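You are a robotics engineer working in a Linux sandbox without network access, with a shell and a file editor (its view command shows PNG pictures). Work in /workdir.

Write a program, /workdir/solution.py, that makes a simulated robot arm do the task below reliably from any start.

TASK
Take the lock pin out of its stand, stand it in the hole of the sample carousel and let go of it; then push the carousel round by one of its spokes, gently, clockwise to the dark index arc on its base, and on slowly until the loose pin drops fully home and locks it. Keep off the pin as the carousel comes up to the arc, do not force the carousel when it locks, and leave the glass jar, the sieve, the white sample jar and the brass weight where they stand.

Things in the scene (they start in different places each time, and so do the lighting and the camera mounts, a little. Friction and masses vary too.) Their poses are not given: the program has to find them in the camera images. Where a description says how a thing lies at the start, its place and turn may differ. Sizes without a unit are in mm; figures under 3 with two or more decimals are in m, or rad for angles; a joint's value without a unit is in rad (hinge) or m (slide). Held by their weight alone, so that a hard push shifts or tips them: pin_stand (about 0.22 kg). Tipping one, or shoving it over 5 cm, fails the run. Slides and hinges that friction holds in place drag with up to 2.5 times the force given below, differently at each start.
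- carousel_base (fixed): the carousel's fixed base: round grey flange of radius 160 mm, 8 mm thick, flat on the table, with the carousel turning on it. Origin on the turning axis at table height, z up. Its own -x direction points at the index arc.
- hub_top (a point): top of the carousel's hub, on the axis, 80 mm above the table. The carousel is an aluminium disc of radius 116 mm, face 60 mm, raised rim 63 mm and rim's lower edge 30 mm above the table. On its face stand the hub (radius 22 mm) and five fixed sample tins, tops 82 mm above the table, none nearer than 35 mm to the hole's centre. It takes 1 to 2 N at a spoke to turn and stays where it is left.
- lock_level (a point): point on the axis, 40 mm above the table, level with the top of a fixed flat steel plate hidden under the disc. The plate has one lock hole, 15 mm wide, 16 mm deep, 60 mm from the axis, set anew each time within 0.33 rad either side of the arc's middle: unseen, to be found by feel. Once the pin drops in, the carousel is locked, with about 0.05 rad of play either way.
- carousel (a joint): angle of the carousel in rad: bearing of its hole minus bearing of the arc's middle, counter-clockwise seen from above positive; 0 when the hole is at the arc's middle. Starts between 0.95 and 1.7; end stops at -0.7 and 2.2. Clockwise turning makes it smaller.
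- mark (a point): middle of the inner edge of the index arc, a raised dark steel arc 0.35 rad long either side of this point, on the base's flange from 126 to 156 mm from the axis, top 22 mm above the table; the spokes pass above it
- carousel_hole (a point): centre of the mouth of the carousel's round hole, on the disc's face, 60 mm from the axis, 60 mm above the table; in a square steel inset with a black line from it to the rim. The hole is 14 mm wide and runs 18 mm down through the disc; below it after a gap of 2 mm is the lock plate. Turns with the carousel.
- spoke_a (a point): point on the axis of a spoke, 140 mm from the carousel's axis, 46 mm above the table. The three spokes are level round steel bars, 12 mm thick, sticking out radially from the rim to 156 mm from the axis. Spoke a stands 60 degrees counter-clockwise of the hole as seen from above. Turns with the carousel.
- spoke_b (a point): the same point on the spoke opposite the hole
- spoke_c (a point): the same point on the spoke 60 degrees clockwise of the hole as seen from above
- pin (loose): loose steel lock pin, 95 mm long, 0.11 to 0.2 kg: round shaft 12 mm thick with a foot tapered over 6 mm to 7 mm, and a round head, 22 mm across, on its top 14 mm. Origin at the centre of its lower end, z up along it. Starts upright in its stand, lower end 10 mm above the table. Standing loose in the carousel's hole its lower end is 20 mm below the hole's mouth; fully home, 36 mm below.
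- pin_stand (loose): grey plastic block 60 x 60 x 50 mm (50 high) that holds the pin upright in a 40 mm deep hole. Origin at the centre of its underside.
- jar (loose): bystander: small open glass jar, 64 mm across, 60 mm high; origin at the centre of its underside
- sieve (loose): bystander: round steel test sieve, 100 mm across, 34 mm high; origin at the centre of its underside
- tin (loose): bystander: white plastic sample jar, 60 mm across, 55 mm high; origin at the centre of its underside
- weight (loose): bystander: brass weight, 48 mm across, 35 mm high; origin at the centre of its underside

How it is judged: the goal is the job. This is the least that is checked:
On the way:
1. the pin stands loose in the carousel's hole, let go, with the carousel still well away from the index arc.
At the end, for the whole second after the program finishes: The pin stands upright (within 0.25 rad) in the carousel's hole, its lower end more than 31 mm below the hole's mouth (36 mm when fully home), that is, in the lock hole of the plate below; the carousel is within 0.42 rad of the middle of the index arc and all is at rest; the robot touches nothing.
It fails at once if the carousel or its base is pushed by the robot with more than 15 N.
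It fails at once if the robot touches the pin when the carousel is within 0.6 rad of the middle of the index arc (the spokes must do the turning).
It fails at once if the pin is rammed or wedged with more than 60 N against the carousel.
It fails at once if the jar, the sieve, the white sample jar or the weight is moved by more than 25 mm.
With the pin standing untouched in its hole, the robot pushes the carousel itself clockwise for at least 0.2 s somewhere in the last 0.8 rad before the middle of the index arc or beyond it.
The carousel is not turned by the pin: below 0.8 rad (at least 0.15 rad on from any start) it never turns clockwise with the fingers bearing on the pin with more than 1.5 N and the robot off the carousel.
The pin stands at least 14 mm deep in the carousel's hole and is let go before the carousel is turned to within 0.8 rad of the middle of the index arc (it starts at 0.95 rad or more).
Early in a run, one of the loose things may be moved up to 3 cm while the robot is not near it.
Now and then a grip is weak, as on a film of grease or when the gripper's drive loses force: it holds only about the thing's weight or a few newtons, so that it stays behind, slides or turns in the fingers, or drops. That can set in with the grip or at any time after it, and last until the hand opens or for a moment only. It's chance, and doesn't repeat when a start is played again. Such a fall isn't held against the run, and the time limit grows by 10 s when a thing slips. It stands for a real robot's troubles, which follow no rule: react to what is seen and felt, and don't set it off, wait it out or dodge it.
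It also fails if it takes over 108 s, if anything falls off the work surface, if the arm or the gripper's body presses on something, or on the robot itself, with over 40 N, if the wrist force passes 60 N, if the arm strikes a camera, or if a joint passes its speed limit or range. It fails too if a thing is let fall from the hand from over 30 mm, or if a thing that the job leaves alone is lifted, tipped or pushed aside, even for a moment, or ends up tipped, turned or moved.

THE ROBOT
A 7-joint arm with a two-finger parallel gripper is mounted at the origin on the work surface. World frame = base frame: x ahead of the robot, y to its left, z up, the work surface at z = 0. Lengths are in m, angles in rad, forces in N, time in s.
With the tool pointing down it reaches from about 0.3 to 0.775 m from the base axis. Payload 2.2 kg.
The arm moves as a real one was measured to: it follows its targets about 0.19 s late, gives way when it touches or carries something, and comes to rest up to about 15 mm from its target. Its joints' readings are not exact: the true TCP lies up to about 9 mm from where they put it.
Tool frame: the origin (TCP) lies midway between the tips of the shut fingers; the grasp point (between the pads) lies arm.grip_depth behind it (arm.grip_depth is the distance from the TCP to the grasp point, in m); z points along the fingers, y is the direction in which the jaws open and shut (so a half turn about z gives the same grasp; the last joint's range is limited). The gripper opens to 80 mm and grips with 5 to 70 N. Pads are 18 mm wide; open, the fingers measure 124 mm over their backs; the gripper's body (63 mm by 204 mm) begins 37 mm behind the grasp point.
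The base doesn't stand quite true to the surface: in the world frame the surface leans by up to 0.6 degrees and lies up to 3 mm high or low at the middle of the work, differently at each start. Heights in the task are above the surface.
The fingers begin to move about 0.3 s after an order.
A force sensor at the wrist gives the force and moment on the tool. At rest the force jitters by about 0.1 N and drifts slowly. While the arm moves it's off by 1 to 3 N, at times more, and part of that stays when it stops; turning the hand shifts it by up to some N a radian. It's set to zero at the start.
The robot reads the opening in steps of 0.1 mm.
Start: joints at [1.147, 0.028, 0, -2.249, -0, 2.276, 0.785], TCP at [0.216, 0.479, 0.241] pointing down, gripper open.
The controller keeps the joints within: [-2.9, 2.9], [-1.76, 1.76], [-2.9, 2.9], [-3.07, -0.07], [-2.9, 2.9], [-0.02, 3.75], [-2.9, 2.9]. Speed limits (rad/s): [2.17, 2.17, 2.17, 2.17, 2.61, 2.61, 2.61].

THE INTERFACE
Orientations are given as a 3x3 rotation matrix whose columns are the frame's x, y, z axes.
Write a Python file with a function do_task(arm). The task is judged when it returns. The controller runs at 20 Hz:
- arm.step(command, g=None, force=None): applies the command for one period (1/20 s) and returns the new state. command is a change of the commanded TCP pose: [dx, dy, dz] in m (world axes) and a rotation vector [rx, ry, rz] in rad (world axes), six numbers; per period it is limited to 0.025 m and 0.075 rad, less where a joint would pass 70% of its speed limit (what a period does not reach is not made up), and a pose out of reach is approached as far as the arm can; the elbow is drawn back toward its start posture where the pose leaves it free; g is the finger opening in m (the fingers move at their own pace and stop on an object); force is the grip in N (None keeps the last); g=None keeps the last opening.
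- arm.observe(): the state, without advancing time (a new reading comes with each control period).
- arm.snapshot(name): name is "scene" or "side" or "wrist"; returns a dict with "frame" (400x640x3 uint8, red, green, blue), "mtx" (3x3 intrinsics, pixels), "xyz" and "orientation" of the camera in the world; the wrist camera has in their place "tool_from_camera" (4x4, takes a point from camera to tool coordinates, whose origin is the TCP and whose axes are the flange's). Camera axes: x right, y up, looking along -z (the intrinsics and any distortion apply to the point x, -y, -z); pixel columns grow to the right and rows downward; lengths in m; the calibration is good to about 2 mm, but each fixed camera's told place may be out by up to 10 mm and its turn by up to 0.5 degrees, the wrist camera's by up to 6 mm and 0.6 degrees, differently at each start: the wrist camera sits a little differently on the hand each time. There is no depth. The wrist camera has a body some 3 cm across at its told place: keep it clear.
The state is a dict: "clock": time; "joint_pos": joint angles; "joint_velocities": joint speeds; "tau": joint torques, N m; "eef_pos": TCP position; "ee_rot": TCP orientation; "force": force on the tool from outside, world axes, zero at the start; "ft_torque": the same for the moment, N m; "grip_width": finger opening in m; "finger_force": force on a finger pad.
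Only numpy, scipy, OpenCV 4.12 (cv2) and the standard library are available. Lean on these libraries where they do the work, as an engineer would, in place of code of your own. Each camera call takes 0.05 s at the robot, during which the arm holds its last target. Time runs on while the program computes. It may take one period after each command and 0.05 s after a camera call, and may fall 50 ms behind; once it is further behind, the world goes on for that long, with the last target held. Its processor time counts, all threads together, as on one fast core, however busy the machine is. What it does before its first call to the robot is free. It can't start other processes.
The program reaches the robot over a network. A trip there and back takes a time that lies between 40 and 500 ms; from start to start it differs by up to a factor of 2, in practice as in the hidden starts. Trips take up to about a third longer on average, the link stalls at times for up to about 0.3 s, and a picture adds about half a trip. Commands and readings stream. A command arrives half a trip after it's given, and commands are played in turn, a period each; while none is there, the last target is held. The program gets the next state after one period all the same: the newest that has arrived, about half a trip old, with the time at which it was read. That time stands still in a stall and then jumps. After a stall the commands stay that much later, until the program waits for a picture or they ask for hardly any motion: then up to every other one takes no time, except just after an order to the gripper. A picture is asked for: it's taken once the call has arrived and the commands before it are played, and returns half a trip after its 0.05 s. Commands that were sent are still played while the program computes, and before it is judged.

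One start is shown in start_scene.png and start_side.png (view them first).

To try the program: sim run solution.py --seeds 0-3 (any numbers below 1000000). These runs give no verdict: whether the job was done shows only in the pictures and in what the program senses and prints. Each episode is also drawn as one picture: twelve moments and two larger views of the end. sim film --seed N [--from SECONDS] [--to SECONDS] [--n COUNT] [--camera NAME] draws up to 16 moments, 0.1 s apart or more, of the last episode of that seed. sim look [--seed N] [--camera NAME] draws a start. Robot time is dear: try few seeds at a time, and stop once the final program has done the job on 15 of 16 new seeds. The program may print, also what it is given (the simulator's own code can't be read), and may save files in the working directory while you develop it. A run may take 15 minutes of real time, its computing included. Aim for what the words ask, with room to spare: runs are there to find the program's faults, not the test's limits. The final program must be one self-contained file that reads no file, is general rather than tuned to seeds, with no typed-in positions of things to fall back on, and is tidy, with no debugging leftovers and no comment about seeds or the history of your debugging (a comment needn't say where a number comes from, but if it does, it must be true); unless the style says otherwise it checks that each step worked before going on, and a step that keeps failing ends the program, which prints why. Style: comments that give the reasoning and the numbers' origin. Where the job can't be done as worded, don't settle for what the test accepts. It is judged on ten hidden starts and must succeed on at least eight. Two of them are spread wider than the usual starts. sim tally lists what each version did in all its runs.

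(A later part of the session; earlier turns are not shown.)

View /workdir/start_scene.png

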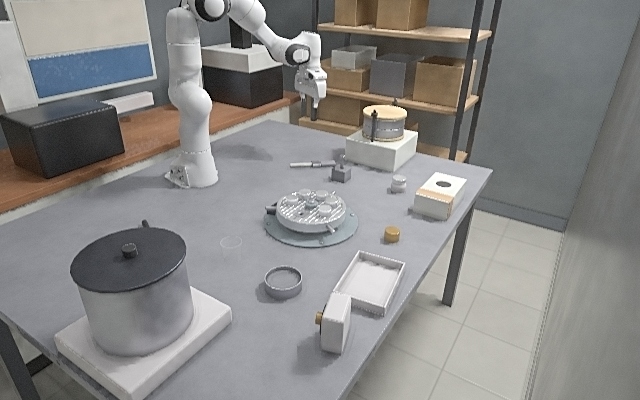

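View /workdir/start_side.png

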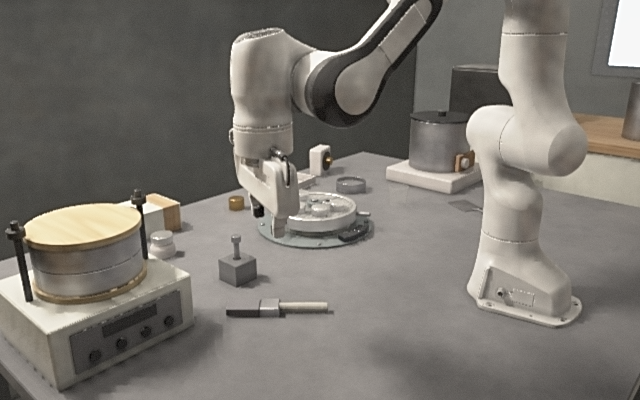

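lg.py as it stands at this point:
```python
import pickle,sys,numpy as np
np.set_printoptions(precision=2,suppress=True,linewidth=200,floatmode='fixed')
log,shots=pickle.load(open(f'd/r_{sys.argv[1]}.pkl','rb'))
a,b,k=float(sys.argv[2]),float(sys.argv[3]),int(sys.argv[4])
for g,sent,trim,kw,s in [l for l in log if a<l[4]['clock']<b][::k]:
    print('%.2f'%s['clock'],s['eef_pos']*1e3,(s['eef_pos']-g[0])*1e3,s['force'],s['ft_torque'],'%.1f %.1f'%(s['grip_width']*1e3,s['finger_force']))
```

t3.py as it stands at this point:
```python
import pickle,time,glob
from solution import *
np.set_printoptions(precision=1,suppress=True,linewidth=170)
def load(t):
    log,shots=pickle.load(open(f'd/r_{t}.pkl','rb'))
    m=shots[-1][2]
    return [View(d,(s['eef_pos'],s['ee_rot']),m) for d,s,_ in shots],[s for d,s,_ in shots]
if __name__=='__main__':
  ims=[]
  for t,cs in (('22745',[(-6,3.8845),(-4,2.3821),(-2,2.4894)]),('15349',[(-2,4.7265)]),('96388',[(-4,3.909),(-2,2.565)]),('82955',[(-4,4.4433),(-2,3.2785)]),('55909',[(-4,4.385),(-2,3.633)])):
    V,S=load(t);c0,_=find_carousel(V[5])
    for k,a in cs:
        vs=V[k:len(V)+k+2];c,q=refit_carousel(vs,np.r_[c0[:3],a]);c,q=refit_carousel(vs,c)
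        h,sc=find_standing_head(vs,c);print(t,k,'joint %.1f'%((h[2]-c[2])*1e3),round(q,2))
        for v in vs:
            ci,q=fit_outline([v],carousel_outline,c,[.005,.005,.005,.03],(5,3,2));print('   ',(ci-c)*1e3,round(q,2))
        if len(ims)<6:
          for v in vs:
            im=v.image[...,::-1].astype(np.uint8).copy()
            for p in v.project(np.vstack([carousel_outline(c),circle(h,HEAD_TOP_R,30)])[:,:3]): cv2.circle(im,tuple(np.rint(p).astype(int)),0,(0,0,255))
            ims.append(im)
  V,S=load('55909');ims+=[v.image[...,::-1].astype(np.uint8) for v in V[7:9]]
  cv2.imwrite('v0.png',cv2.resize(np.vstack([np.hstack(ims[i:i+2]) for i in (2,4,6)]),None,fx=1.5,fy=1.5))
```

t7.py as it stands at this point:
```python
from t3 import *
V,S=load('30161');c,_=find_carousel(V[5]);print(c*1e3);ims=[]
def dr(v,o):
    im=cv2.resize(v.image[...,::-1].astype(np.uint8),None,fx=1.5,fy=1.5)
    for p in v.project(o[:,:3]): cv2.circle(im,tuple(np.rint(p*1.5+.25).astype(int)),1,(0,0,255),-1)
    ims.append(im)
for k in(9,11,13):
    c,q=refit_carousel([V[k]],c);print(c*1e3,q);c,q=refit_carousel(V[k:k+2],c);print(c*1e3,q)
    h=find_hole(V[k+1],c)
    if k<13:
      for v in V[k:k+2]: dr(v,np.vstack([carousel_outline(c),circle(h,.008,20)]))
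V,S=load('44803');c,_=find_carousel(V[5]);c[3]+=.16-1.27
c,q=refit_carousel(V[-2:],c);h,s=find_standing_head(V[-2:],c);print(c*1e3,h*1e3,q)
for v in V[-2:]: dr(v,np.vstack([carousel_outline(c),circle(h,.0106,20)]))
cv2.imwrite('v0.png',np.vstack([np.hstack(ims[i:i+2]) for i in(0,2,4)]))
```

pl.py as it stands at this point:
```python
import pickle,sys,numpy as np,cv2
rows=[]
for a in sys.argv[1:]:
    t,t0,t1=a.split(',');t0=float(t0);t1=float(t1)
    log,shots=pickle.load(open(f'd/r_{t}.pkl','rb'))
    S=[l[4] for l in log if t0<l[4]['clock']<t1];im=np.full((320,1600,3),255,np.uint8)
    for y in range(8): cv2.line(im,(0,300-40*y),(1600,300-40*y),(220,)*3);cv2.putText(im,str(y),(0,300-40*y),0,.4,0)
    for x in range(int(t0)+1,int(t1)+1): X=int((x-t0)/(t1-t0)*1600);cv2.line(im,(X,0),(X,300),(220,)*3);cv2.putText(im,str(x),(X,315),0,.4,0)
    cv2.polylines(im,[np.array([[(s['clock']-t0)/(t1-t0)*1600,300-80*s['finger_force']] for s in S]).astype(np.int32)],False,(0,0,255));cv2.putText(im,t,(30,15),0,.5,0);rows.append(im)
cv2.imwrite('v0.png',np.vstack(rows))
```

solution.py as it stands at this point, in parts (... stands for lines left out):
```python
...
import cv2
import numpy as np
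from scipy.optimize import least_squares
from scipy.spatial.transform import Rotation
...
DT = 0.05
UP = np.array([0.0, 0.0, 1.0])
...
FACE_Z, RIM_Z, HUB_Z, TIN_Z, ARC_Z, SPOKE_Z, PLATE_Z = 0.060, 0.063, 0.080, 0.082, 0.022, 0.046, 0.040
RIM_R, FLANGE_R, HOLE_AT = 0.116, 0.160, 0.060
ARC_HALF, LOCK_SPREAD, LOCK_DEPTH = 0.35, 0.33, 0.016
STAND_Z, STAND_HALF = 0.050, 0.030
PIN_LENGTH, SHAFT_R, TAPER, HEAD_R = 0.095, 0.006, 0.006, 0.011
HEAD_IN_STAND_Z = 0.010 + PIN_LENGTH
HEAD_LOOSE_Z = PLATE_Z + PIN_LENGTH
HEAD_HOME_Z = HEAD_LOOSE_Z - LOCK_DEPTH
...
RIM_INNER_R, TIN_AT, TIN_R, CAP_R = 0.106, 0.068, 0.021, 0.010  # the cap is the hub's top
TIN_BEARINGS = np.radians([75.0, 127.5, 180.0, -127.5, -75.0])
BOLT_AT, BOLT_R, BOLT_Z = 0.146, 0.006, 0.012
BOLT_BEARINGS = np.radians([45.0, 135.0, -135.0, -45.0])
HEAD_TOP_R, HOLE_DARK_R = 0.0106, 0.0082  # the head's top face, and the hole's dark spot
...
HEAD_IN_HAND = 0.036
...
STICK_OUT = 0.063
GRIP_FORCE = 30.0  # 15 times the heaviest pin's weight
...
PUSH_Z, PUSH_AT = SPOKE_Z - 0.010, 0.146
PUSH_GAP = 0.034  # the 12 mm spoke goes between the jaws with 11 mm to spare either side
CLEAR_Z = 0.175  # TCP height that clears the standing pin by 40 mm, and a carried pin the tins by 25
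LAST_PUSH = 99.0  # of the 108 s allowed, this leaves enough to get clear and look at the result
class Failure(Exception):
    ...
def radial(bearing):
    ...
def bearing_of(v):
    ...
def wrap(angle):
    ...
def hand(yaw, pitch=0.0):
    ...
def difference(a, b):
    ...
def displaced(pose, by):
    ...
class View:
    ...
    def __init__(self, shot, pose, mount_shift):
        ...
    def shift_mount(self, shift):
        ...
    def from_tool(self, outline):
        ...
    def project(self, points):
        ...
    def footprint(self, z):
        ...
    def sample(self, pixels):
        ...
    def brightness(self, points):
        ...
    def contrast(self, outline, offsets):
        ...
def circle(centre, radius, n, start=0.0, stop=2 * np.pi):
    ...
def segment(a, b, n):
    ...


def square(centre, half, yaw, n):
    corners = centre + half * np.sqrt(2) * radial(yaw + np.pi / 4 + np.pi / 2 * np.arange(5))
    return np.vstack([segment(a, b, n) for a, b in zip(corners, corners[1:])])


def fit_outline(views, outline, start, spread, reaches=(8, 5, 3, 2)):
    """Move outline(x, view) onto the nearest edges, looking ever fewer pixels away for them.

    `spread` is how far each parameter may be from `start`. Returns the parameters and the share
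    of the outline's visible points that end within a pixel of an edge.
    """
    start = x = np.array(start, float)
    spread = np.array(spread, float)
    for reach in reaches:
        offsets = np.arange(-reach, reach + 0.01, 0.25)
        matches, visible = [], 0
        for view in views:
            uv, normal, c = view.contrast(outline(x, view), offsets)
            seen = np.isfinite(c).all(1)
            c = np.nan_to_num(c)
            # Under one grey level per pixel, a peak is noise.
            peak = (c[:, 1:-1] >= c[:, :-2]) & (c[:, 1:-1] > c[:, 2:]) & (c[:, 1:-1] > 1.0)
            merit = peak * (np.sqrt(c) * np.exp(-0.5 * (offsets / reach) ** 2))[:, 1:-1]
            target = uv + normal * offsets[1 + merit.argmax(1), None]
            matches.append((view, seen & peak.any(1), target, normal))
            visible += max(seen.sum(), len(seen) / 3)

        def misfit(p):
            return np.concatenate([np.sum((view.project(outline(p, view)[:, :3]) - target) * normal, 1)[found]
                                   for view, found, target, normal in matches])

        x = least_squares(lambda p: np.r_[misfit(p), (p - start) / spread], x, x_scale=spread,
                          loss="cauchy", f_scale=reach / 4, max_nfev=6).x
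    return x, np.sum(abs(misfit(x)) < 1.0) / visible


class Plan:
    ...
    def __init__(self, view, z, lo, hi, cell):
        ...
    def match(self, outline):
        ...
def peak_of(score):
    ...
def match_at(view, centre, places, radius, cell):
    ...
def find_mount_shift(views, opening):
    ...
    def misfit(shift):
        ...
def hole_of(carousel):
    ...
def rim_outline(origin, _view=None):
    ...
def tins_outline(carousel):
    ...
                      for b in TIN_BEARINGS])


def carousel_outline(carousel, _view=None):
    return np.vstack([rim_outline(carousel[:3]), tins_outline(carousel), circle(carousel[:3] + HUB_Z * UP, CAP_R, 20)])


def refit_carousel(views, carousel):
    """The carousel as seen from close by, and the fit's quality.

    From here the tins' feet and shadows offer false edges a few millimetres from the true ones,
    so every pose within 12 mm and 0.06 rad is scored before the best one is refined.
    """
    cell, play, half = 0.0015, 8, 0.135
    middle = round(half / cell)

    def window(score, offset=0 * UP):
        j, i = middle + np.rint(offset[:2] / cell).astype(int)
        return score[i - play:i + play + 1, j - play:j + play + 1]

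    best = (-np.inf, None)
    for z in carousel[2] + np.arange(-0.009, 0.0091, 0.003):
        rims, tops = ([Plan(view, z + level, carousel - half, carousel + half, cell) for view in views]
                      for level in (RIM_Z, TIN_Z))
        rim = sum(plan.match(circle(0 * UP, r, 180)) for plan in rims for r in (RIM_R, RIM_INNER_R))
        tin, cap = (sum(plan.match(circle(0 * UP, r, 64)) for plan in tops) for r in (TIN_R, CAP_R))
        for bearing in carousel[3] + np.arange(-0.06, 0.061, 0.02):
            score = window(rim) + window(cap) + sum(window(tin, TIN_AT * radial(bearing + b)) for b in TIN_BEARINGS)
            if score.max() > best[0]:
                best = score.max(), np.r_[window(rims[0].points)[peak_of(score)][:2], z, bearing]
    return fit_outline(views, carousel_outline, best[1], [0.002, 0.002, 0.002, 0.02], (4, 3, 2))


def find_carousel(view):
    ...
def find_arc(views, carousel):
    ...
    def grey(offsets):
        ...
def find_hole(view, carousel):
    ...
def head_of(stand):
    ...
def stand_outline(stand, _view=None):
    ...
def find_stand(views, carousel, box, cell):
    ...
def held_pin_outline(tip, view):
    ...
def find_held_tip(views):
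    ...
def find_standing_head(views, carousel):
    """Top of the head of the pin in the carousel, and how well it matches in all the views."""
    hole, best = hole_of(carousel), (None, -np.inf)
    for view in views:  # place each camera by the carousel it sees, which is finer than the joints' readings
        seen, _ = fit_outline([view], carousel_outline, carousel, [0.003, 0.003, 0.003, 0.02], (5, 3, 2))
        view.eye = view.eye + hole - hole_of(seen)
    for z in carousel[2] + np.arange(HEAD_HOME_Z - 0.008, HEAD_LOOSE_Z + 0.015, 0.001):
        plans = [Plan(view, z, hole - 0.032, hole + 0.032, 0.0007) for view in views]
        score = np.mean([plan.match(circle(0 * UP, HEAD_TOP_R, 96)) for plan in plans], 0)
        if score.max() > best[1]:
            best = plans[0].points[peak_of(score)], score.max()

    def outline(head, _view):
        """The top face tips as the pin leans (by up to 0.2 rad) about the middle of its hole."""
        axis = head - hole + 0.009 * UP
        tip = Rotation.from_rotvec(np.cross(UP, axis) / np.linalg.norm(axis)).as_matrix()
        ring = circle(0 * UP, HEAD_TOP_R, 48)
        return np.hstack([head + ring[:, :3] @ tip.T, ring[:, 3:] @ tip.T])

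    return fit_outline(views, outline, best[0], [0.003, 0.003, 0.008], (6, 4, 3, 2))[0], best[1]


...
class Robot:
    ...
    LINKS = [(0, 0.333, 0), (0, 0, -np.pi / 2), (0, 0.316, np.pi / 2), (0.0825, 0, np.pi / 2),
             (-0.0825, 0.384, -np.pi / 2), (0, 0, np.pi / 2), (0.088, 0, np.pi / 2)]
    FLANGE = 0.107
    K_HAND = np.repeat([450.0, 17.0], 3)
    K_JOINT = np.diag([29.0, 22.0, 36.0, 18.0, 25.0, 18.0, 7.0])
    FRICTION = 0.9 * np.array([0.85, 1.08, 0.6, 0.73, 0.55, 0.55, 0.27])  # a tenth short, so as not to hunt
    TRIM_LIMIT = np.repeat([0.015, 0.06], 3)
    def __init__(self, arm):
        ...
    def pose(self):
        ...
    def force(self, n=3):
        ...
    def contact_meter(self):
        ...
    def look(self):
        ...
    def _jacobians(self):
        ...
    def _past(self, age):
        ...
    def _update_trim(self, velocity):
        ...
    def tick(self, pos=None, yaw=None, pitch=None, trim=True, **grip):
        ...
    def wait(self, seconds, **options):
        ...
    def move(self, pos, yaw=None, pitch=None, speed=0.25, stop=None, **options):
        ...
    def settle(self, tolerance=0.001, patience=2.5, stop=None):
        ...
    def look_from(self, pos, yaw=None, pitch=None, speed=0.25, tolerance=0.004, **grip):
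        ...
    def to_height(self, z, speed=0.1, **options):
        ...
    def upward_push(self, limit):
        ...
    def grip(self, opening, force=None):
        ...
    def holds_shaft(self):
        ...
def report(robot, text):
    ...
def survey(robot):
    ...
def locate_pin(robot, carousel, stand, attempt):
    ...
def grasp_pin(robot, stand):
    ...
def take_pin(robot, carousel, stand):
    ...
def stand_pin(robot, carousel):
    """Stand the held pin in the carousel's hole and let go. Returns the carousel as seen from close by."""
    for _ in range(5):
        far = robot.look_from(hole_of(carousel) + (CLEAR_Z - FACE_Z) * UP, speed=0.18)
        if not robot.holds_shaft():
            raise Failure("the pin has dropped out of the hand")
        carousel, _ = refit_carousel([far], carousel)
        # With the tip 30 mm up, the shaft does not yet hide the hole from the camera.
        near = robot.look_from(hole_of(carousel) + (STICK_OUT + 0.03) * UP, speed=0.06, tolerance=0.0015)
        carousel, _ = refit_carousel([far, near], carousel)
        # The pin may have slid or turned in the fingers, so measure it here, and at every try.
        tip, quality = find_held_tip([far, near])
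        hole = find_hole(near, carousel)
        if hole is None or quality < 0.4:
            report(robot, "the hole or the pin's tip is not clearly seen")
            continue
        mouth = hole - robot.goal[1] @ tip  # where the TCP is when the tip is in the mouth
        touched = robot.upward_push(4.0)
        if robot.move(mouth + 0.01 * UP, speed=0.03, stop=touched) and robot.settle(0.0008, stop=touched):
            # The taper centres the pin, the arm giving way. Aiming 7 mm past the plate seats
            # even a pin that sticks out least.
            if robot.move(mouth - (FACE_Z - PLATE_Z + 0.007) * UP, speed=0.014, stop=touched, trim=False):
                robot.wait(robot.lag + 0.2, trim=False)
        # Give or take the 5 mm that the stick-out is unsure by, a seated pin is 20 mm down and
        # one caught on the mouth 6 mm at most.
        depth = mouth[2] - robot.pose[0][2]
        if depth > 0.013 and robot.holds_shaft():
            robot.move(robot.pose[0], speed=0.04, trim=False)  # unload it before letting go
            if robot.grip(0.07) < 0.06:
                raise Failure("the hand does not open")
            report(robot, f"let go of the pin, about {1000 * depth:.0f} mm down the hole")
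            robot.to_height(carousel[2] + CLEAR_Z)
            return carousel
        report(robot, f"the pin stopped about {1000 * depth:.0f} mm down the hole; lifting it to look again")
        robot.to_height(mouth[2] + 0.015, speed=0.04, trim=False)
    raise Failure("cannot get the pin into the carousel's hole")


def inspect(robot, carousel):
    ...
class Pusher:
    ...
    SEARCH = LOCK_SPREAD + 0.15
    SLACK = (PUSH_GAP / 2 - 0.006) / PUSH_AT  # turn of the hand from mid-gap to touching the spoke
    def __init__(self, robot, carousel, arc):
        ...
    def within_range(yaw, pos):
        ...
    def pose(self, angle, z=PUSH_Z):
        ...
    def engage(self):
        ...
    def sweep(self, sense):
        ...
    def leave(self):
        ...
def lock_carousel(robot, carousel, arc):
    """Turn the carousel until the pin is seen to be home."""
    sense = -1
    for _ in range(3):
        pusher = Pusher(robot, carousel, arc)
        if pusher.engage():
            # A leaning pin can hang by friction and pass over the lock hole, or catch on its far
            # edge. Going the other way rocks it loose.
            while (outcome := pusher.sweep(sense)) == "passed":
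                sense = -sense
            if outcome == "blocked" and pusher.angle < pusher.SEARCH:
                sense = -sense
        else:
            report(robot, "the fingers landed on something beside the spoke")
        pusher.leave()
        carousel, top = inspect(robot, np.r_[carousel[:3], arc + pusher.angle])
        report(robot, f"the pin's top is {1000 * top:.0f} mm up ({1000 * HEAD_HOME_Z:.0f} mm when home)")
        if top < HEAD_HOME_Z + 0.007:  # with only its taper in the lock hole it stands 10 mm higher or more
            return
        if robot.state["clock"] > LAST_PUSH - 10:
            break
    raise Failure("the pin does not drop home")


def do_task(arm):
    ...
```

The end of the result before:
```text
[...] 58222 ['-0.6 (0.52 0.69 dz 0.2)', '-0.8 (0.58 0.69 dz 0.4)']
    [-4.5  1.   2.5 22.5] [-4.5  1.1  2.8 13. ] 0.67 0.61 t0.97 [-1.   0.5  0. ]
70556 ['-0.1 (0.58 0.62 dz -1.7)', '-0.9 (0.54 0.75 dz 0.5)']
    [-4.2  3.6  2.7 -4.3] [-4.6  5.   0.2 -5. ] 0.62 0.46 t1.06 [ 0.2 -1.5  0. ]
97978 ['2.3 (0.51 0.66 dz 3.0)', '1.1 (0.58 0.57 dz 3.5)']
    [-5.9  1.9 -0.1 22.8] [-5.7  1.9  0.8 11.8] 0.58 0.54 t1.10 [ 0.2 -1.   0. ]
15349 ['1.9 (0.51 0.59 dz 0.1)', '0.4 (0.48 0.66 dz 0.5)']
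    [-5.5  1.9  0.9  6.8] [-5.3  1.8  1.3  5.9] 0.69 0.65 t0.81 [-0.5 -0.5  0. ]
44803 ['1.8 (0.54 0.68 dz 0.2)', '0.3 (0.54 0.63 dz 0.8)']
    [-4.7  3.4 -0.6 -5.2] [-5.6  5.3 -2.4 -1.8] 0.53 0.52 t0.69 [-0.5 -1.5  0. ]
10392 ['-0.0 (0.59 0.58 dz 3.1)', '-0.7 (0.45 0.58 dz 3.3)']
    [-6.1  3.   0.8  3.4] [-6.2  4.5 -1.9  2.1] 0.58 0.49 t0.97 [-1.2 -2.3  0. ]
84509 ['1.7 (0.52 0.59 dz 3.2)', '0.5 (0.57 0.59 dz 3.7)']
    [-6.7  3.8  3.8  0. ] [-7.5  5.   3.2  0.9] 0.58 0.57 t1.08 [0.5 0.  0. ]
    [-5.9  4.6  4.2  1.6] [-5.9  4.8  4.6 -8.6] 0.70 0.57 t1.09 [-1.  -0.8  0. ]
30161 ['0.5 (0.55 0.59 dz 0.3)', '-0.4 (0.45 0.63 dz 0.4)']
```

```bash
cd /workdir; python3 - <<'E'
s=open('solution.py').read()
s=s.replace("        carousel, _ = refit_carousel([far, near], carousel)\n","")
s=s.replace('''        carousel, _ = refit_carousel([far], carousel)
''','''        found, quality = refit_carousel([far], carousel)
        if quality < 0.35:  # true fits reach about 0.6
            report(robot, "the carousel is not clearly seen")
            continue
        carousel = found
''')
s=s.replace("if top < HEAD_HOME_Z + 0.007:  # with only its taper in the lock hole it stands 10 mm higher or more","if top < HEAD_HOME_Z + 0.006:  # good to 4 mm; with only its taper in, the pin stands 10 mm higher")
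open('solution.py','w').write(s)
E
cat solution.py rec.py > run.py; sim run run.py --seeds 13-20 | grep -v drawn | sed 's/np.float..//g;s/array//g'
```

```text
seed 13: ran (69.81 s, 2.56 s of it while the program computed)
  peaks (forces smoothed over 0.04 s; joint_speed as a share of its limit): {'wrist_N': 6.36, 'joint_speed': 0.34}
  printed:
      8.3 s  found the stand, and the carousel 1.31 rad from the arc
           locate_pin [ 0.4394 -0.2578  0.003   0.6156 -0.0004  0.0012]
     19.0 s  the pin is out of its stand
           find_held_tip (([-0.0009, -0.0006,  0.063 ]), (0.6875))
           find_hole [-0.0012  0.0003  0.    ]
     32.6 s  let go of the pin, about 20 mm down the hole
           find_standing_head (([0.4916, 0.0978, 0.1371]), (0.50872177))
     38.1 s  the pin's top is 136 mm up (135 mm when on the plate)
     60.1 s  push blocked at 0.08 rad with 4.6 N
           find_standing_head (([0.4776, 0.175 , 0.1209]), (0.45832235))
     67.5 s  the pin's top is 120 mm up (119 mm when home)
     67.5 s  done: the pin is home and the carousel locked
    TAG 30161
seed 14: ran (86.28 s, 1.9 s of it while the program computed)
  peaks (forces smoothed over 0.04 s; joint_speed as a share of its limit): {'wrist_N': 5.17, 'joint_speed': 0.45}
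  printed:
      8.4 s  found the stand, and the carousel 1.32 rad from the arc
           locate_pin [ 0.5672  0.2566  0.0032  1.3138 -0.0011  0.0001]
     20.3 s  the pin is out of its stand
           find_held_tip (([-0.0016, -0.0003,  0.063 ]), (0.8541666666666666))
           find_hole [ 0.001  -0.0028  0.    ]
     33.7 s  let go of the pin, about 16 mm down the hole
           find_standing_head (([ 0.619 , -0.0615,  0.1435]), (0.42943442))
     39.3 s  the pin's top is 144 mm up (135 mm when on the plate)
     66.5 s  push passed at -0.48 rad with 1.8 N
     78.2 s  push blocked at 0.20 rad with 3.5 N
           find_standing_head (([ 0.5517, -0.0581,  0.1223]), (0.493304))
     84.4 s  the pin's top is 122 mm up (119 mm when home)
     84.4 s  done: the pin is home and the carousel locked
    TAG 76606
seed 15: ran (71.7 s, 1.99 s of it while the program computed)
  peaks (forces smoothed over 0.04 s; joint_speed as a share of its limit): {'wrist_N': 5.88, 'joint_speed': 0.26}
  printed:
      9.1 s  found the stand, and the carousel 1.31 rad from the arc
           locate_pin [0.5138 0.2905 0.0021 0.3466 0.0001 0.0009]
     21.6 s  the pin is out of its stand
           find_held_tip (([ 0.   , -0.   ,  0.063]), (0.7708333333333334))
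           find_hole [-0.0005 -0.0035  0.    ]
     34.3 s  let go of the pin, about 21 mm down the hole
           find_standing_head (([ 0.5628, -0.0494,  0.1325]), (0.4569577))
     40.2 s  the pin's top is 135 mm up (135 mm when on the plate)
     62.9 s  push blocked at -0.15 rad with 4.1 N
           find_standing_head (([0.5618, 0.0404, 0.118 ]), (0.49309304))
     69.6 s  the pin's top is 120 mm up (119 mm when home)
     69.6 s  done: the pin is home and the carousel locked
    TAG 44900
seed 16: ran (65.43 s, 2.17 s of it while the program computed)
  peaks (forces smoothed over 0.04 s; joint_speed as a share of its limit): {'wrist_N': 5.15, 'joint_speed': 0.27}
  printed:
      8.3 s  found the stand, and the carousel 0.99 rad from the arc
           locate_pin [ 0.5382  0.3275  0.006   0.8031 -0.001   0.0008]
     20.6 s  the pin is out of its stand
           find_held_tip (([-0.0016,  0.0005,  0.063 ]), (0.84375))
           find_hole [-0.001  -0.0005  0.    ]
     33.6 s  let go of the pin, about 18 mm down the hole
           find_standing_head (([0.5459, 0.0096, 0.1373]), (0.4914935))
     40.1 s  the pin's top is 135 mm up (135 mm when on the plate)
     56.8 s  push blocked at 0.17 rad with 4.0 N
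           find_standing_head (([0.5269, 0.0642, 0.1209]), (0.61596704))
     63.3 s  the pin's top is 118 mm up (119 mm when home)
     63.3 s  done: the pin is home and the carousel locked
    TAG 16749
seed 17: ran (71.07 s, 2.07 s of it while the program computed)
  peaks (forces smoothed over 0.04 s; joint_speed as a share of its limit): {'wrist_N': 5.72, 'joint_speed': 0.34}
  printed:
      8.5 s  found the stand, and the carousel 1.51 rad from the arc
           locate_pin [ 0.4821  0.2726  0.0068  0.9525 -0.0008 -0.0004]
     21.6 s  the pin is out of its stand
           find_held_tip (([-0.0025, -0.0004,  0.063 ]), (0.9583333333333334))
           find_hole [-0.0005 -0.0008  0.    ]
     34.4 s  let go of the pin, about 20 mm down the hole
           find_standing_head (([ 0.5827, -0.0208,  0.1373]), (0.6453795))
     40.1 s  the pin's top is 137 mm up (135 mm when on the plate)
     62.0 s  push blocked at 0.01 rad with 4.6 N
           find_standing_head (([0.5352, 0.057 , 0.1204]), (0.6420272))
     69.0 s  the pin's top is 118 mm up (119 mm when home)
     69.0 s  done: the pin is home and the carousel locked
    TAG 74344
seed 18: ran (69.18 s, 2.09 s of it while the program computed)
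  peaks (forces smoothed over 0.04 s; joint_speed as a share of its limit): {'wrist_N': 6.4, 'joint_speed': 0.26}
  printed:
      8.8 s  found the stand, and the carousel 1.30 rad from the arc
           locate_pin [ 0.4452 -0.3019  0.004   0.6148 -0.0006  0.0006]
     20.2 s  the pin is out of its stand
           find_held_tip (([-0.0001, -0.0006,  0.063 ]), (0.9375))
           find_hole [-0.0008  0.0013  0.    ]
     33.1 s  let go of the pin, about 19 mm down the hole
           find_standing_head (([ 0.5513, -0.0457,  0.1385]), (0.47909072))
     38.9 s  the pin's top is 137 mm up (135 mm when on the plate)
     60.4 s  push blocked at -0.02 rad with 4.7 N
           find_standing_head (([0.5402, 0.0374, 0.123 ]), (0.51500106))
     67.3 s  the pin's top is 119 mm up (119 mm when home)
     67.3 s  done: the pin is home and the carousel locked
    TAG 08435
seed 19: ran (69.84 s, 2.02 s of it while the program computed)
  peaks (forces smoothed over 0.04 s; joint_speed as a share of its limit): {'wrist_N': 6.52, 'joint_speed': 0.38}
  printed:
      8.9 s  found the stand, and the carousel 1.19 rad from the arc
           locate_pin [ 0.4315 -0.2398  0.0013 -0.0533 -0.0014  0.0004]
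     19.7 s  the pin is out of its stand
           find_held_tip (([-0.0016, -0.    ,  0.063 ]), (0.9375))
           find_hole [-0.0008 -0.0003  0.    ]
     33.3 s  let go of the pin, about 19 mm down the hole
           find_standing_head (([0.5415, 0.0089, 0.1361]), (0.5761124))
     39.1 s  the pin's top is 136 mm up (135 mm when on the plate)
     60.7 s  push blocked at -0.04 rad with 5.2 N
           find_standing_head (([0.541 , 0.0851, 0.121 ]), (0.5938868))
     67.8 s  the pin's top is 120 mm up (119 mm when home)
     67.8 s  done: the pin is home and the carousel locked
    TAG 96267
seed 20: ran (66.42 s, 2.09 s of it while the program computed)
  peaks (forces smoothed over 0.04 s; joint_speed as a share of its limit): {'wrist_N': 7.18, 'joint_speed': 0.42}
  printed:
      8.5 s  found the stand, and the carousel 1.48 rad from the arc
           locate_pin [ 0.4961 -0.4009  0.004  -0.0251 -0.0001  0.0012]
     19.6 s  the pin is out of its stand
           find_held_tip (([-0.0019, -0.0003,  0.063 ]), (0.8020833333333334))
           find_hole [ 0.0002 -0.0005  0.    ]
     32.1 s  let go of the pin, about 21 mm down the hole
           find_standing_head (([ 0.5758, -0.1718,  0.1375]), (0.55975854))
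     37.8 s  the pin's top is 136 mm up (135 mm when on the plate)
     57.6 s  push blocked at 0.24 rad with 5.3 N
           find_standing_head (([ 0.522 , -0.1166,  0.1205]), (0.5198834))
     64.4 s  the pin's top is 119 mm up (119 mm when home)
     64.4 s  done: the pin is home and the carousel locked
    TAG 52506
8 run
```

```bash
cd /workdir; python3 lg.py 76606 29.5 35.5 3; cat > t7.py <<'E'
from t3 import *
ims=[]
def dr(v,o):
    im=cv2.resize(v.image[...,::-1].astype(np.uint8),None,fx=1.5,fy=1.5)
    for p in v.project(o[:,:3]): cv2.circle(im,tuple(np.rint(p*1.5+.25).astype(int)),1,(0,0,255),-1)
    ims.append(im)
V,S=load('76606');c,_=find_carousel(V[5]);print(c*1e3)
c,q=refit_carousel([V[9]],c);print(c*1e3,q);h=find_hole(V[10],c)
for v in V[9:11]: dr(v,np.vstack([carousel_outline(c),circle(h,.008,20)]))
for k,da in((11,0),(13,-1.12)):
    c[3]+=da;c,q=refit_carousel(V[k:k+2],c);h,s=find_standing_head(V[k:k+2],c);print(c*1e3,h*1e3,q,(h-hole_of(c))*1e3)
    for v in V[k:k+2]: dr(v,np.vstack([carousel_outline(c),circle(h,.0106,20)]))
cv2.imwrite('v1.png',np.vstack([np.hstack(ims[i:i+2]) for i in(0,2,4)]))
E
python3 t7.py; python3 pl.py 76606,46,68 76606,66,80
```

View /workdir/v1.png

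View /workdir/v0.png

```text
29.53 [601.30 -79.51 129.66] [-0.28  0.22  2.77] [-0.11  0.43 -1.66] [-0.01 -0.03 -0.01] 11.2 30.0
29.68 [601.12 -79.29 129.12] [-0.46  0.44  4.32] [-0.04  0.78 -1.44] [-0.02 -0.05  0.00] 11.2 30.0
29.83 [600.89 -79.04 127.50] [-0.68  0.69  4.80] [-0.09  0.78 -1.82] [-0.01 -0.03  0.00] 11.2 30.0
29.98 [600.80 -78.80 125.23] [-0.78  0.93  4.62] [-0.35  0.60 -1.79] [-0.01 -0.04  0.01] 11.2 30.0
30.13 [600.81 -78.59 122.91] [-0.76  1.14  4.40] [-0.33  0.65 -1.82] [-0.02 -0.05  0.03] 11.2 30.0
30.28 [600.85 -78.52 120.76] [-0.73  1.21  4.35] [-0.32  0.42 -2.13] [-0.02 -0.03  0.01] 11.2 30.0
30.43 [600.95 -78.59 118.79] [-0.62  1.14  4.46] [-0.35  0.53 -1.34] [-0.06 -0.06 -0.00] 11.2 30.0
30.58 [601.19 -78.87 117.27] [-0.38  0.86  5.04] [ 0.11  0.17 -1.45] [-0.07 -0.08 -0.00] 11.2 30.0
30.73 [601.22 -78.90 115.25] [-0.35  0.83  5.12] [ 0.40  0.22 -1.77] [-0.07 -0.09 -0.00] 11.2 30.0
30.88 [601.26 -78.92 113.08] [-0.32  0.81  5.04] [-0.13  0.32 -1.36] [-0.08 -0.08 -0.01] 11.2 30.0
31.03 [601.26 -78.91 110.95] [-0.32  0.82  5.00] [ 0.11  0.21 -1.13] [-0.09 -0.08  0.01] 11.2 30.0
31.18 [601.28 -78.93 108.92] [-0.30  0.80  5.07] [-0.15  0.04 -1.28] [-0.08 -0.09  0.01] 11.2 30.0
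31.33 [601.28 -78.94 106.89] [-0.29  0.79  5.13] [ 0.12  0.24 -1.71] [-0.11 -0.10  0.00] 11.2 30.0
31.48 [601.28 -78.95 104.86] [-0.30  0.78  5.20] [-0.07  0.31 -1.26] [-0.12 -0.10  0.01] 11.2 30.0
31.63 [601.56 -78.98 104.21] [-0.02  0.75  6.64] [-0.39  0.71  0.53] [-0.08  0.04 -0.01] 11.2 30.0
31.78 [601.66 -78.98 104.17] [0.09 0.75 8.70] [-0.49  0.75  1.51] [-0.08  0.10 -0.01] 11.2 30.0
31.93 [601.86 -78.97 104.13] [0.28 0.74 9.71] [-0.78  0.75  2.71] [-0.06  0.19 -0.01] 11.2 30.0
32.08 [602.03 -79.00 104.08] [0.38 0.44 5.93] [-1.06  0.79  3.89] [-0.05  0.25  0.00] 11.2 30.0
32.23 [602.04 -78.99 104.08] [0.29 0.07 0.95] [-1.11  0.69  3.53] [-0.07  0.25 -0.00] 11.2 30.0
32.38 [602.08 -78.99 104.22] [0.31 0.00 0.10] [-1.00  0.63  0.85] [-0.11  0.22 -0.00] 11.2 30.0
32.53 [601.87 -78.95 104.28] [0.10 0.04 0.16] [-0.85  0.40 -0.82] [-0.19  0.13  0.01] 11.2 30.0
32.68 [601.84 -78.96 104.29] [0.06 0.03 0.17] [-0.84  0.47 -0.79] [-0.18  0.12  0.01] 11.2 30.0
32.83 [601.92 -78.77 104.46] [0.15 0.22 0.33] [-0.22  0.93 -0.60] [-0.04 -0.03 -0.00] 15.2 0.0
32.98 [602.41 -78.07 105.50] [0.64 0.92 1.37] [ 0.02  0.71 -0.40] [-0.03 -0.02 -0.01] 29.4 0.0
33.13 [602.64 -77.91 106.05] [0.87 1.08 1.93] [-0.11  0.68 -0.50] [-0.02 -0.02 -0.01] 44.3 0.0
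33.28 [602.65 -77.93 106.09] [0.88 1.06 1.96] [-0.04  0.65 -0.55] [-0.03 -0.03  0.01] 59.3 0.0
33.43 [602.64 -77.94 106.08] [0.87 1.05 1.96] [-0.26  0.60 -0.64] [-0.05  0.01  0.00] 69.3 0.0
33.58 [602.65 -77.92 106.08] [0.88 1.07 1.96] [-0.29  0.57 -0.62] [-0.02 -0.01 -0.01] 69.9 0.0
33.73 [602.65 -77.91 106.09] [0.88 1.08 1.48] [-0.13  0.58 -0.63] [-0.03 -0.02  0.00] 70.0 0.0
33.88 [602.65 -77.93 106.09] [ 0.87  1.06 -5.84] [-0.18  0.55 -0.54] [-0.03 -0.01 -0.01] 70.0 0.0
34.03 [602.23 -78.27 106.30] [  0.46   0.72 -19.77] [ 0.07  0.55 -0.24] [ 0.01 -0.01 -0.00] 70.0 0.0
34.18 [601.53 -78.89 110.57] [ -0.24   0.10 -30.12] [-0.23  0.73 -1.39] [-0.02 -0.01 -0.00] 70.0 0.0
34.33 [601.73 -79.13 121.95] [ -0.04  -0.14 -33.36] [-0.23  0.90 -0.87] [-0.01 -0.03 -0.00] 70.0 0.0
34.48 [601.49 -79.12 139.21] [ -0.28  -0.13 -28.79] [0.46 0.47 0.54] [-0.01 -0.03  0.01] 70.0 0.0
34.63 [601.08 -79.08 155.51] [ -0.69  -0.09 -16.87] [-0.20  0.43  0.19] [-0.00  0.00  0.00] 70.0 0.0
34.78 [601.90 -79.18 169.20] [ 1.94  3.61 -3.97] [-0.20  0.06  0.31] [-0.02 -0.05 -0.01] 70.0 0.0
34.93 [602.61 -79.29 175.57] [ 8.09 14.89  0.01] [-0.28  0.80  0.36] [ 0.02 -0.01  0.00] 70.0 0.0
35.08 [601.65 -81.54 175.75] [15.38 29.94 -3.44] [-0.16  1.43 -0.23] [ 0.06 -0.04  0.00] 70.0 0.0
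35.23 [597.06 -92.75 175.58] [16.23 30.13 -6.00] [ 0.40  1.76 -0.67] [ 0.06 -0.05  0.01] 70.0 0.0
35.38 [ 590.03 -110.93  178.14] [11.02 15.74 -4.23] [-0.18  0.55 -0.10] [-0.01 -0.01 -0.00] 70.0 0.0
[ 601.6  -18.6   -0.  4803.7]
[ 593.8  -16.9   -2.6 4798.8] 0.5863874345549738
[ 596.2  -19.2   -0.  4800.4] [619.  -61.5 143.5] 0.5779816513761468 [17.5 17.5 83.5]
[ 597.5  -18.3    0.6 3699.6] [551.8 -57.9 122.5] 0.6401673640167364 [ 5.1 -7.9 61.9]
```

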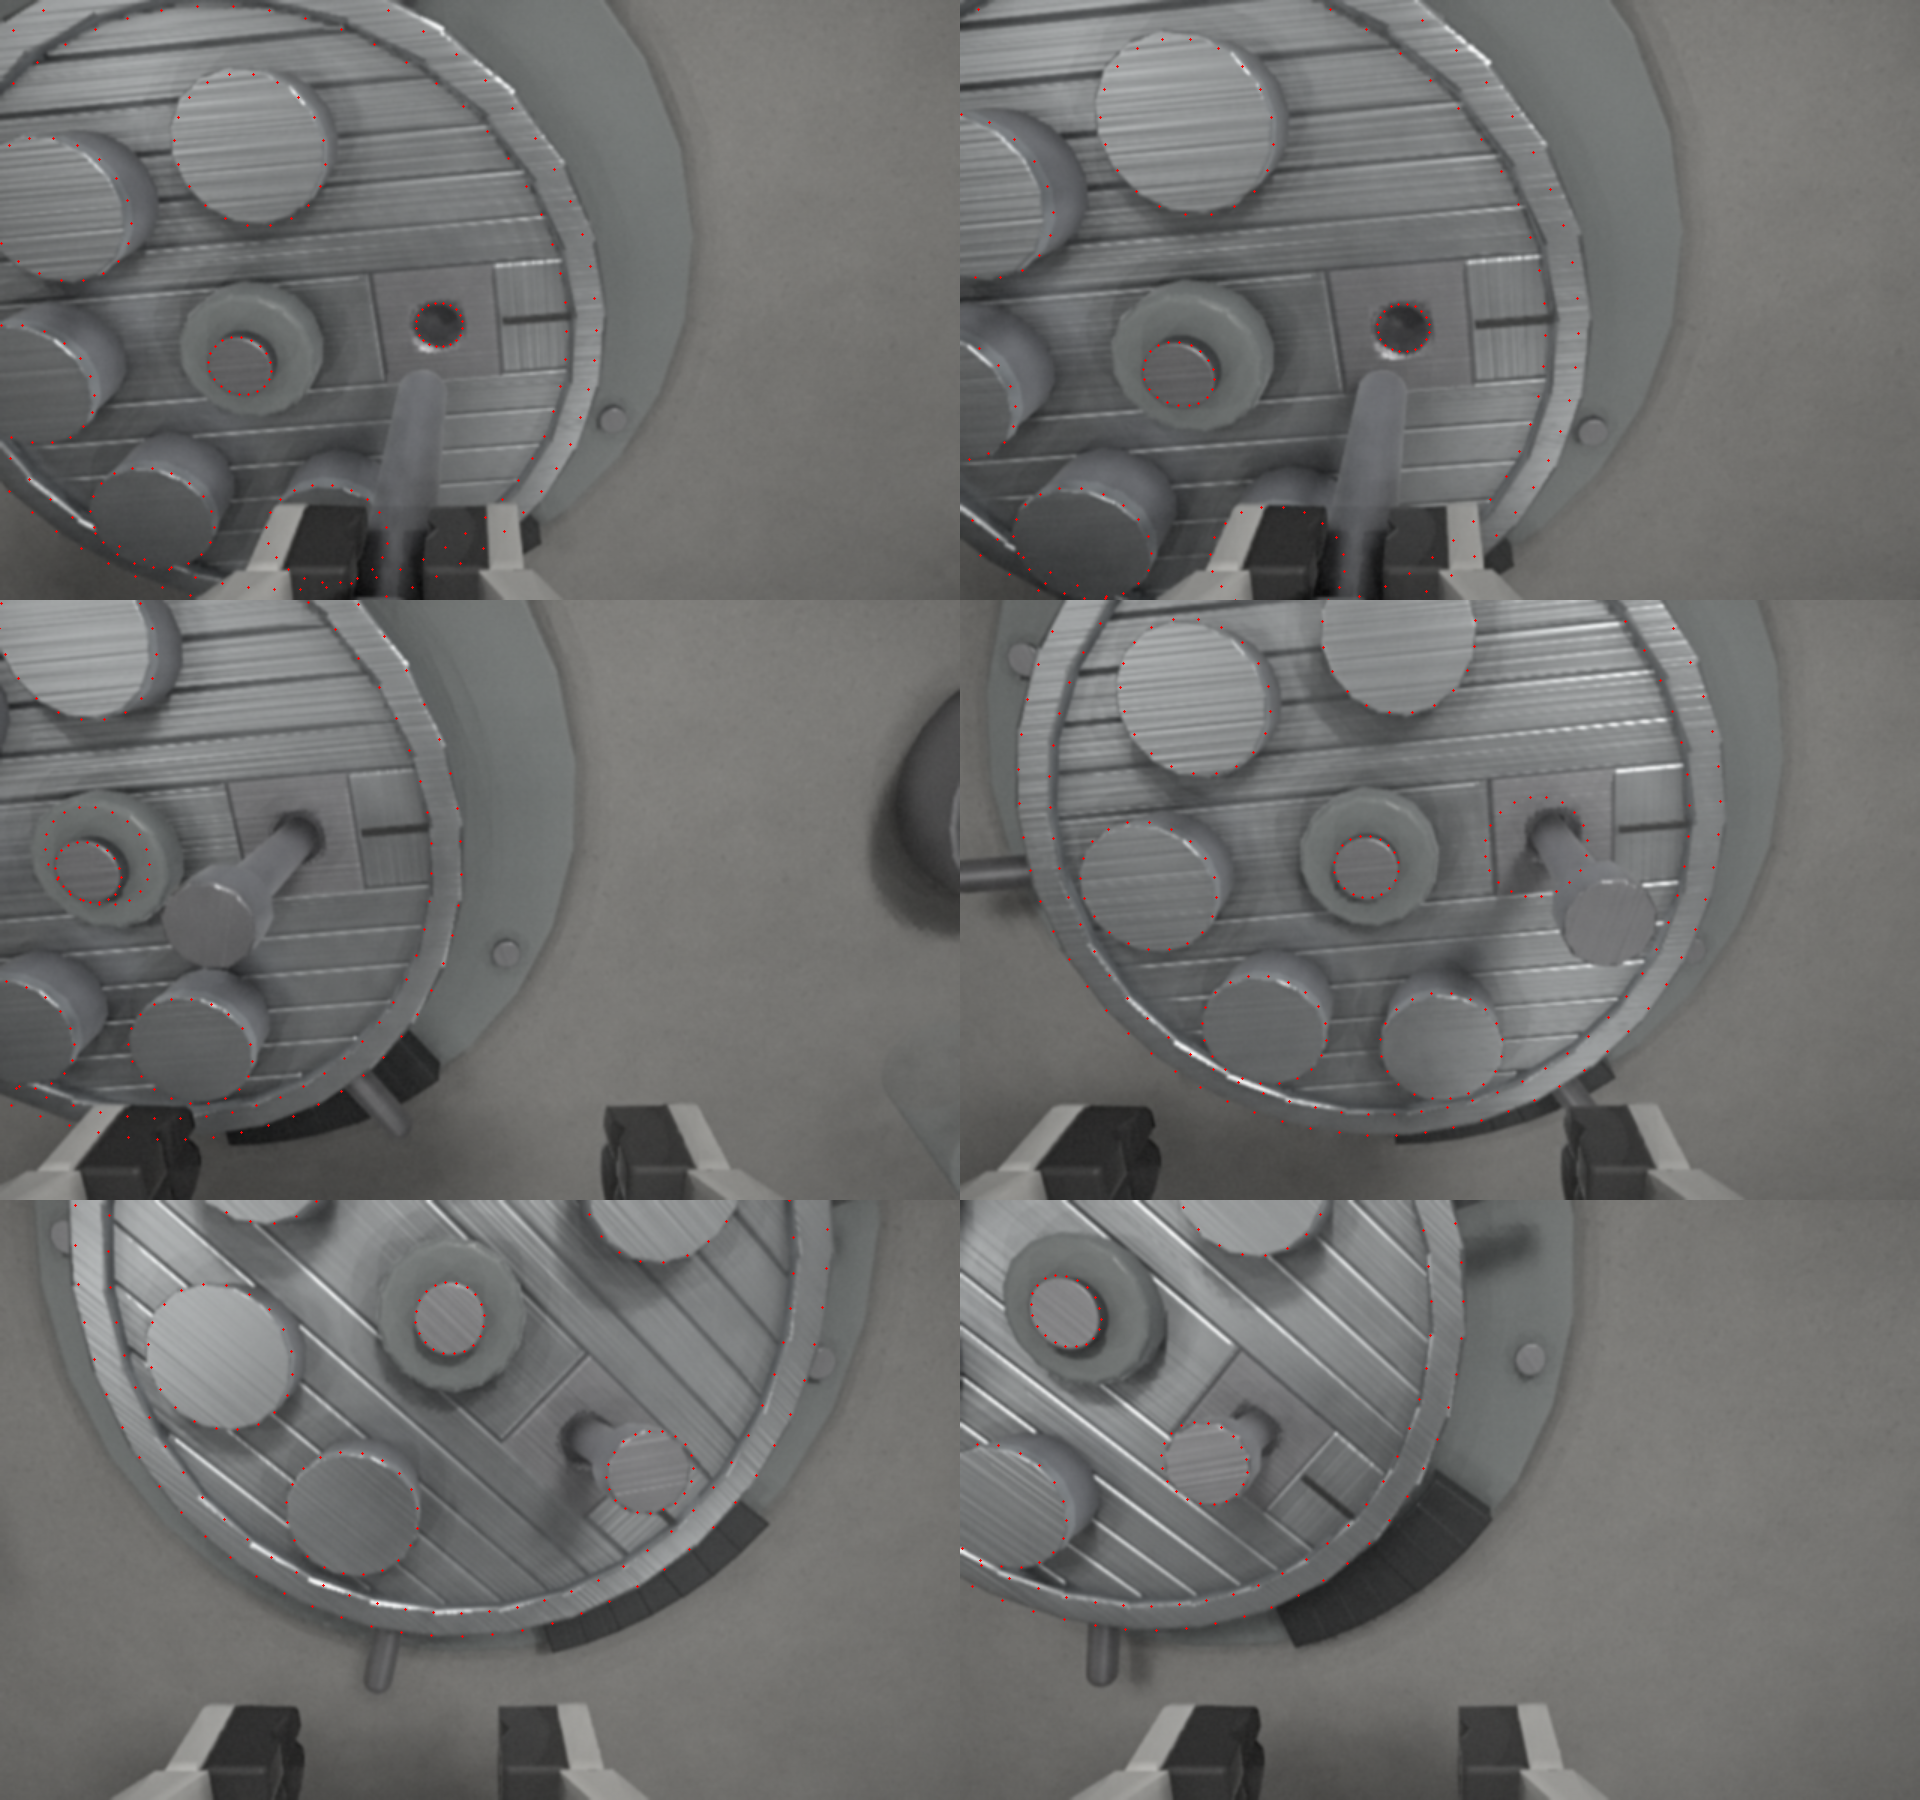

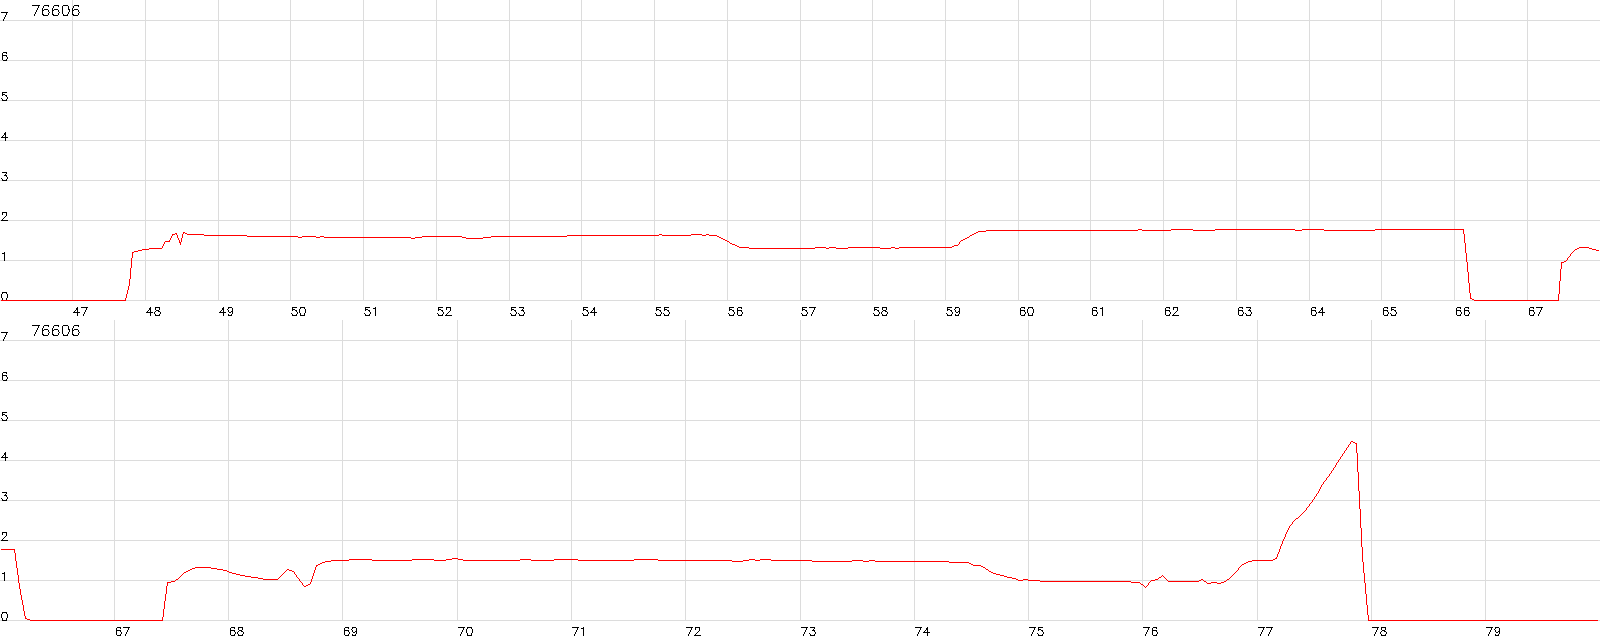

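```bash
cd /workdir; cp solution.py s_prev.py; python3 - <<'E'
s=open('solution.py').read()
s=s.replace('''    return fit_outline(views, carousel_outline, best[1], [0.002, 0.002, 0.002, 0.02], (4, 3, 2))
''','''    return refine_carousel(views, best[1])
''')
s=s.replace('''def refit_carousel(''','''def refine_carousel(views, carousel):
    """Fit the carousel's outline to the edges, true at the hole.

    Table, camera and joint readings together lean by a degree or so, which moves the rim by
    several pixels; so the outline may tip about the hole.
    """
    def outline(x, _view):
        return tipped(carousel_outline(x[:4]), hole_of(x), np.r_[x[4:], 0.0])

    x, quality = fit_outline(views, outline, np.r_[carousel, 0.0, 0.0], [0.003, 0.003, 0.003, 0.02, 0.01, 0.01], (8, 6, 4, 3, 2))
    return x[:4], quality


def refit_carousel(''')
s=s.replace('''def fit_outline(''','''def tipped(outline, pivot, rotation_vector):
    turn = Rotation.from_rotvec(rotation_vector).as_matrix()
    return np.hstack([pivot + (outline[:, :3] - pivot) @ turn.T, outline[:, 3:] @ turn.T])


def fit_outline(''')
s=s.replace('''        tip = Rotation.from_rotvec(np.cross(UP, axis) / np.linalg.norm(axis)).as_matrix()
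        ring = circle(0 * UP, HEAD_TOP_R, 48)
        return np.hstack([head + ring[:, :3] @ tip.T, ring[:, 3:] @ tip.T])
''','''        return tipped(circle(head, HEAD_TOP_R, 48), head, np.cross(UP, axis) / np.linalg.norm(axis))
''')
s=s.replace("seen, _ = fit_outline([view], carousel_outline, carousel, [0.003, 0.003, 0.003, 0.02], (5, 3, 2))","seen, _ = refine_carousel([view], carousel)")
s=s.replace('''        score = np.mean([plan.match(circle(0 * UP, HEAD_TOP_R, 96)) for plan in plans], 0)
''','''        matches = [plan.match(circle(0 * UP, HEAD_TOP_R, 96)) for plan in plans]
        score = np.sqrt(np.prod(np.maximum(matches, 0), 0))  # the hub can pass for the head in one view, not in both
        score[np.linalg.norm((plans[0].points - hole)[..., :2], axis=-1) > 0.021] = 0
''').replace("and how well it matches in all the views","and how well it matches in the two views")
s=s.replace('''    for _ in range(5):
        far = robot.look_from(hole_of''','''    needed = 0.013
    for _ in range(5):
        far = robot.look_from(hole_of''')
s=s.replace('''        # one caught on the mouth 6 mm at most.
''','''        # one caught on the mouth 6 mm at most. A depth between the two that comes again after a
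        # fresh look is an error of the heights, not of the aim.
''').replace("if depth > 0.013 and","if depth > needed and")
s=s.replace('''        robot.to_height(mouth[2] + 0.015, speed=0.04, trim=False)
''','''        needed = 0.009 if depth > 0.009 else 0.013
        robot.to_height(mouth[2] + 0.015, speed=0.04, trim=False)
''')
open('solution.py','w').write(s)
E
cat > t9.py <<'E'
from t3 import *
import s_prev as old, solution as new
from multiprocessing import Pool
cases=[('97978',1.55,.14),('15349',1.5,-.3),('44803',1.27,.16),('10392',1.66,-.3),('84509',1.63,-.31),('30161',1.31,.08),('76606',1.32,.2),('44900',1.31,-.15),('16749',.99,.17),('74344',1.51,.01),('08435',1.3,-.02),('96267',1.19,-.04),('52506',1.48,.24)]
def f(a):
    t,th0,th1=a;o=t
    for m in(old,new):
        V,S=load(t);c0,_=find_carousel(V[5]);t0=time.time()
        c,q=m.refit_carousel([V[9]],c0);h=find_hole(V[10],c)-hole_of(c)
        c1,q1=m.refit_carousel(V[-4:-2],c);h1,s1=m.find_standing_head(V[-4:-2],c1)
        c2,q2=m.refit_carousel(V[-2:],c1+[0,0,0,th1-th0]);h2,s2=m.find_standing_head(V[-2:],c2)
        o+=' | %s dz %4.1f q %.2f %.2f %.2f top %4.1f %4.1f s %.2f %.2f t%.1f'%(h[:2]*1e3,(c[2]-c1[2])*1e3,q,q1,q2,(h1[2]-c1[2])*1e3-135,(h2[2]-c2[2])*1e3-119,s1,s2,time.time()-t0)
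    return o
print('\n'.join(Pool(3).map(f,cases)))
E
OMP_NUM_THREADS=1 python3 t9.py
```

```text
97978 | [ 1.  -0.3] dz -0.5 q 0.62 0.65 0.59 top  2.3  0.7 s 0.51 0.57 t2.8 | [ 1.  -0.5] dz -0.1 q 0.68 0.72 0.61 top  2.2  1.1 s 0.53 0.58 t3.9
15349 | [-0.8 -1. ] dz -0.6 q 0.58 0.56 0.63 top  1.8  0.4 s 0.51 0.48 t3.0 | [ 0.5 -1.5] dz -0.9 q 0.60 0.73 0.68 top  1.2  0.5 s 0.50 0.48 t3.8
44803 | [-0.5 -0.5] dz -0.6 q 0.69 0.69 0.64 top  1.7  0.2 s 0.55 0.54 t2.5 | [-0.2 -1. ] dz -0.3 q 0.77 0.74 0.65 top  1.2 -0.0 s 0.53 0.53 t3.4
10392 | [-0.5  0.3] dz  0.8 q 0.53 0.58 0.59 top  3.0 -0.6 s 0.57 0.45 t2.8 | [-0.2 -0.5] dz  0.1 q 0.73 0.78 0.69 top  0.4 -0.6 s 0.57 0.45 t3.4
84509 | [-0.5 -1. ] dz -0.5 q 0.58 0.59 0.60 top  1.9  0.0 s 0.51 0.58 t2.9 | [ 0. -1.] dz -0.4 q 0.69 0.72 0.68 top  1.0 -0.1 s 0.51 0.58 t3.6
30161 | [-1.2  0.3] dz -0.8 q 0.59 0.62 0.68 top  1.3  0.7 s 0.51 0.46 t2.7 | [-1.   0.3] dz -0.4 q 0.75 0.78 0.68 top  0.6 -0.3 s 0.46 0.46 t3.9
76606 | [ 1.  -2.8] dz -2.6 q 0.59 0.58 0.64 top  8.5  2.9 s 0.43 0.49 t2.4 | [ 1.5 -1.5] dz -0.0 q 0.66 0.68 0.74 top  0.4  0.5 s 0.45 0.51 t3.1
44900 | [-0.5 -3.5] dz  0.1 q 0.65 0.59 0.59 top  0.1  0.4 s 0.46 0.49 t2.4 | [-0.5 -3.5] dz  0.4 q 0.72 0.71 0.67 top -0.1  0.4 s 0.46 0.52 t3.0
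16749 | [-1.  -0.5] dz -0.5 q 0.61 0.62 0.55 top  0.4 -1.1 s 0.49 0.61 t3.0 | [-0.2 -1.7] dz -0.2 q 0.76 0.73 0.62 top  1.0 -0.6 s 0.49 0.60 t3.7
74344 | [-0.5 -0.8] dz  1.5 q 0.58 0.60 0.68 top  2.2 -0.7 s 0.65 0.64 t2.9 | [-0.2 -1. ] dz  0.2 q 0.73 0.72 0.61 top  0.7 -0.5 s 0.66 0.65 t3.7
08435 | [-0.8  1.3] dz -0.6 q 0.49 0.55 0.58 top  2.0  0.3 s 0.48 0.52 t2.6 | [-0.5  0.8] dz -0.1 q 0.78 0.76 0.61 top  1.5 -0.1 s 0.47 0.50 t3.8
96267 | [-0.8 -0.3] dz -0.3 q 0.60 0.51 0.59 top  1.4  1.7 s 0.58 0.59 t2.8 | [-0.8 -0.5] dz -0.5 q 0.72 0.69 0.72 top  0.8  1.4 s 0.55 0.60 t3.6
52506 | [ 0.2 -0.5] dz -1.2 q 0.61 0.58 0.63 top  1.2  0.1 s 0.56 0.52 t2.4 | [0.2 0. ] dz  0.1 q 0.71 0.74 0.83 top  0.3 -0.3 s 0.56 0.51 t3.1
```

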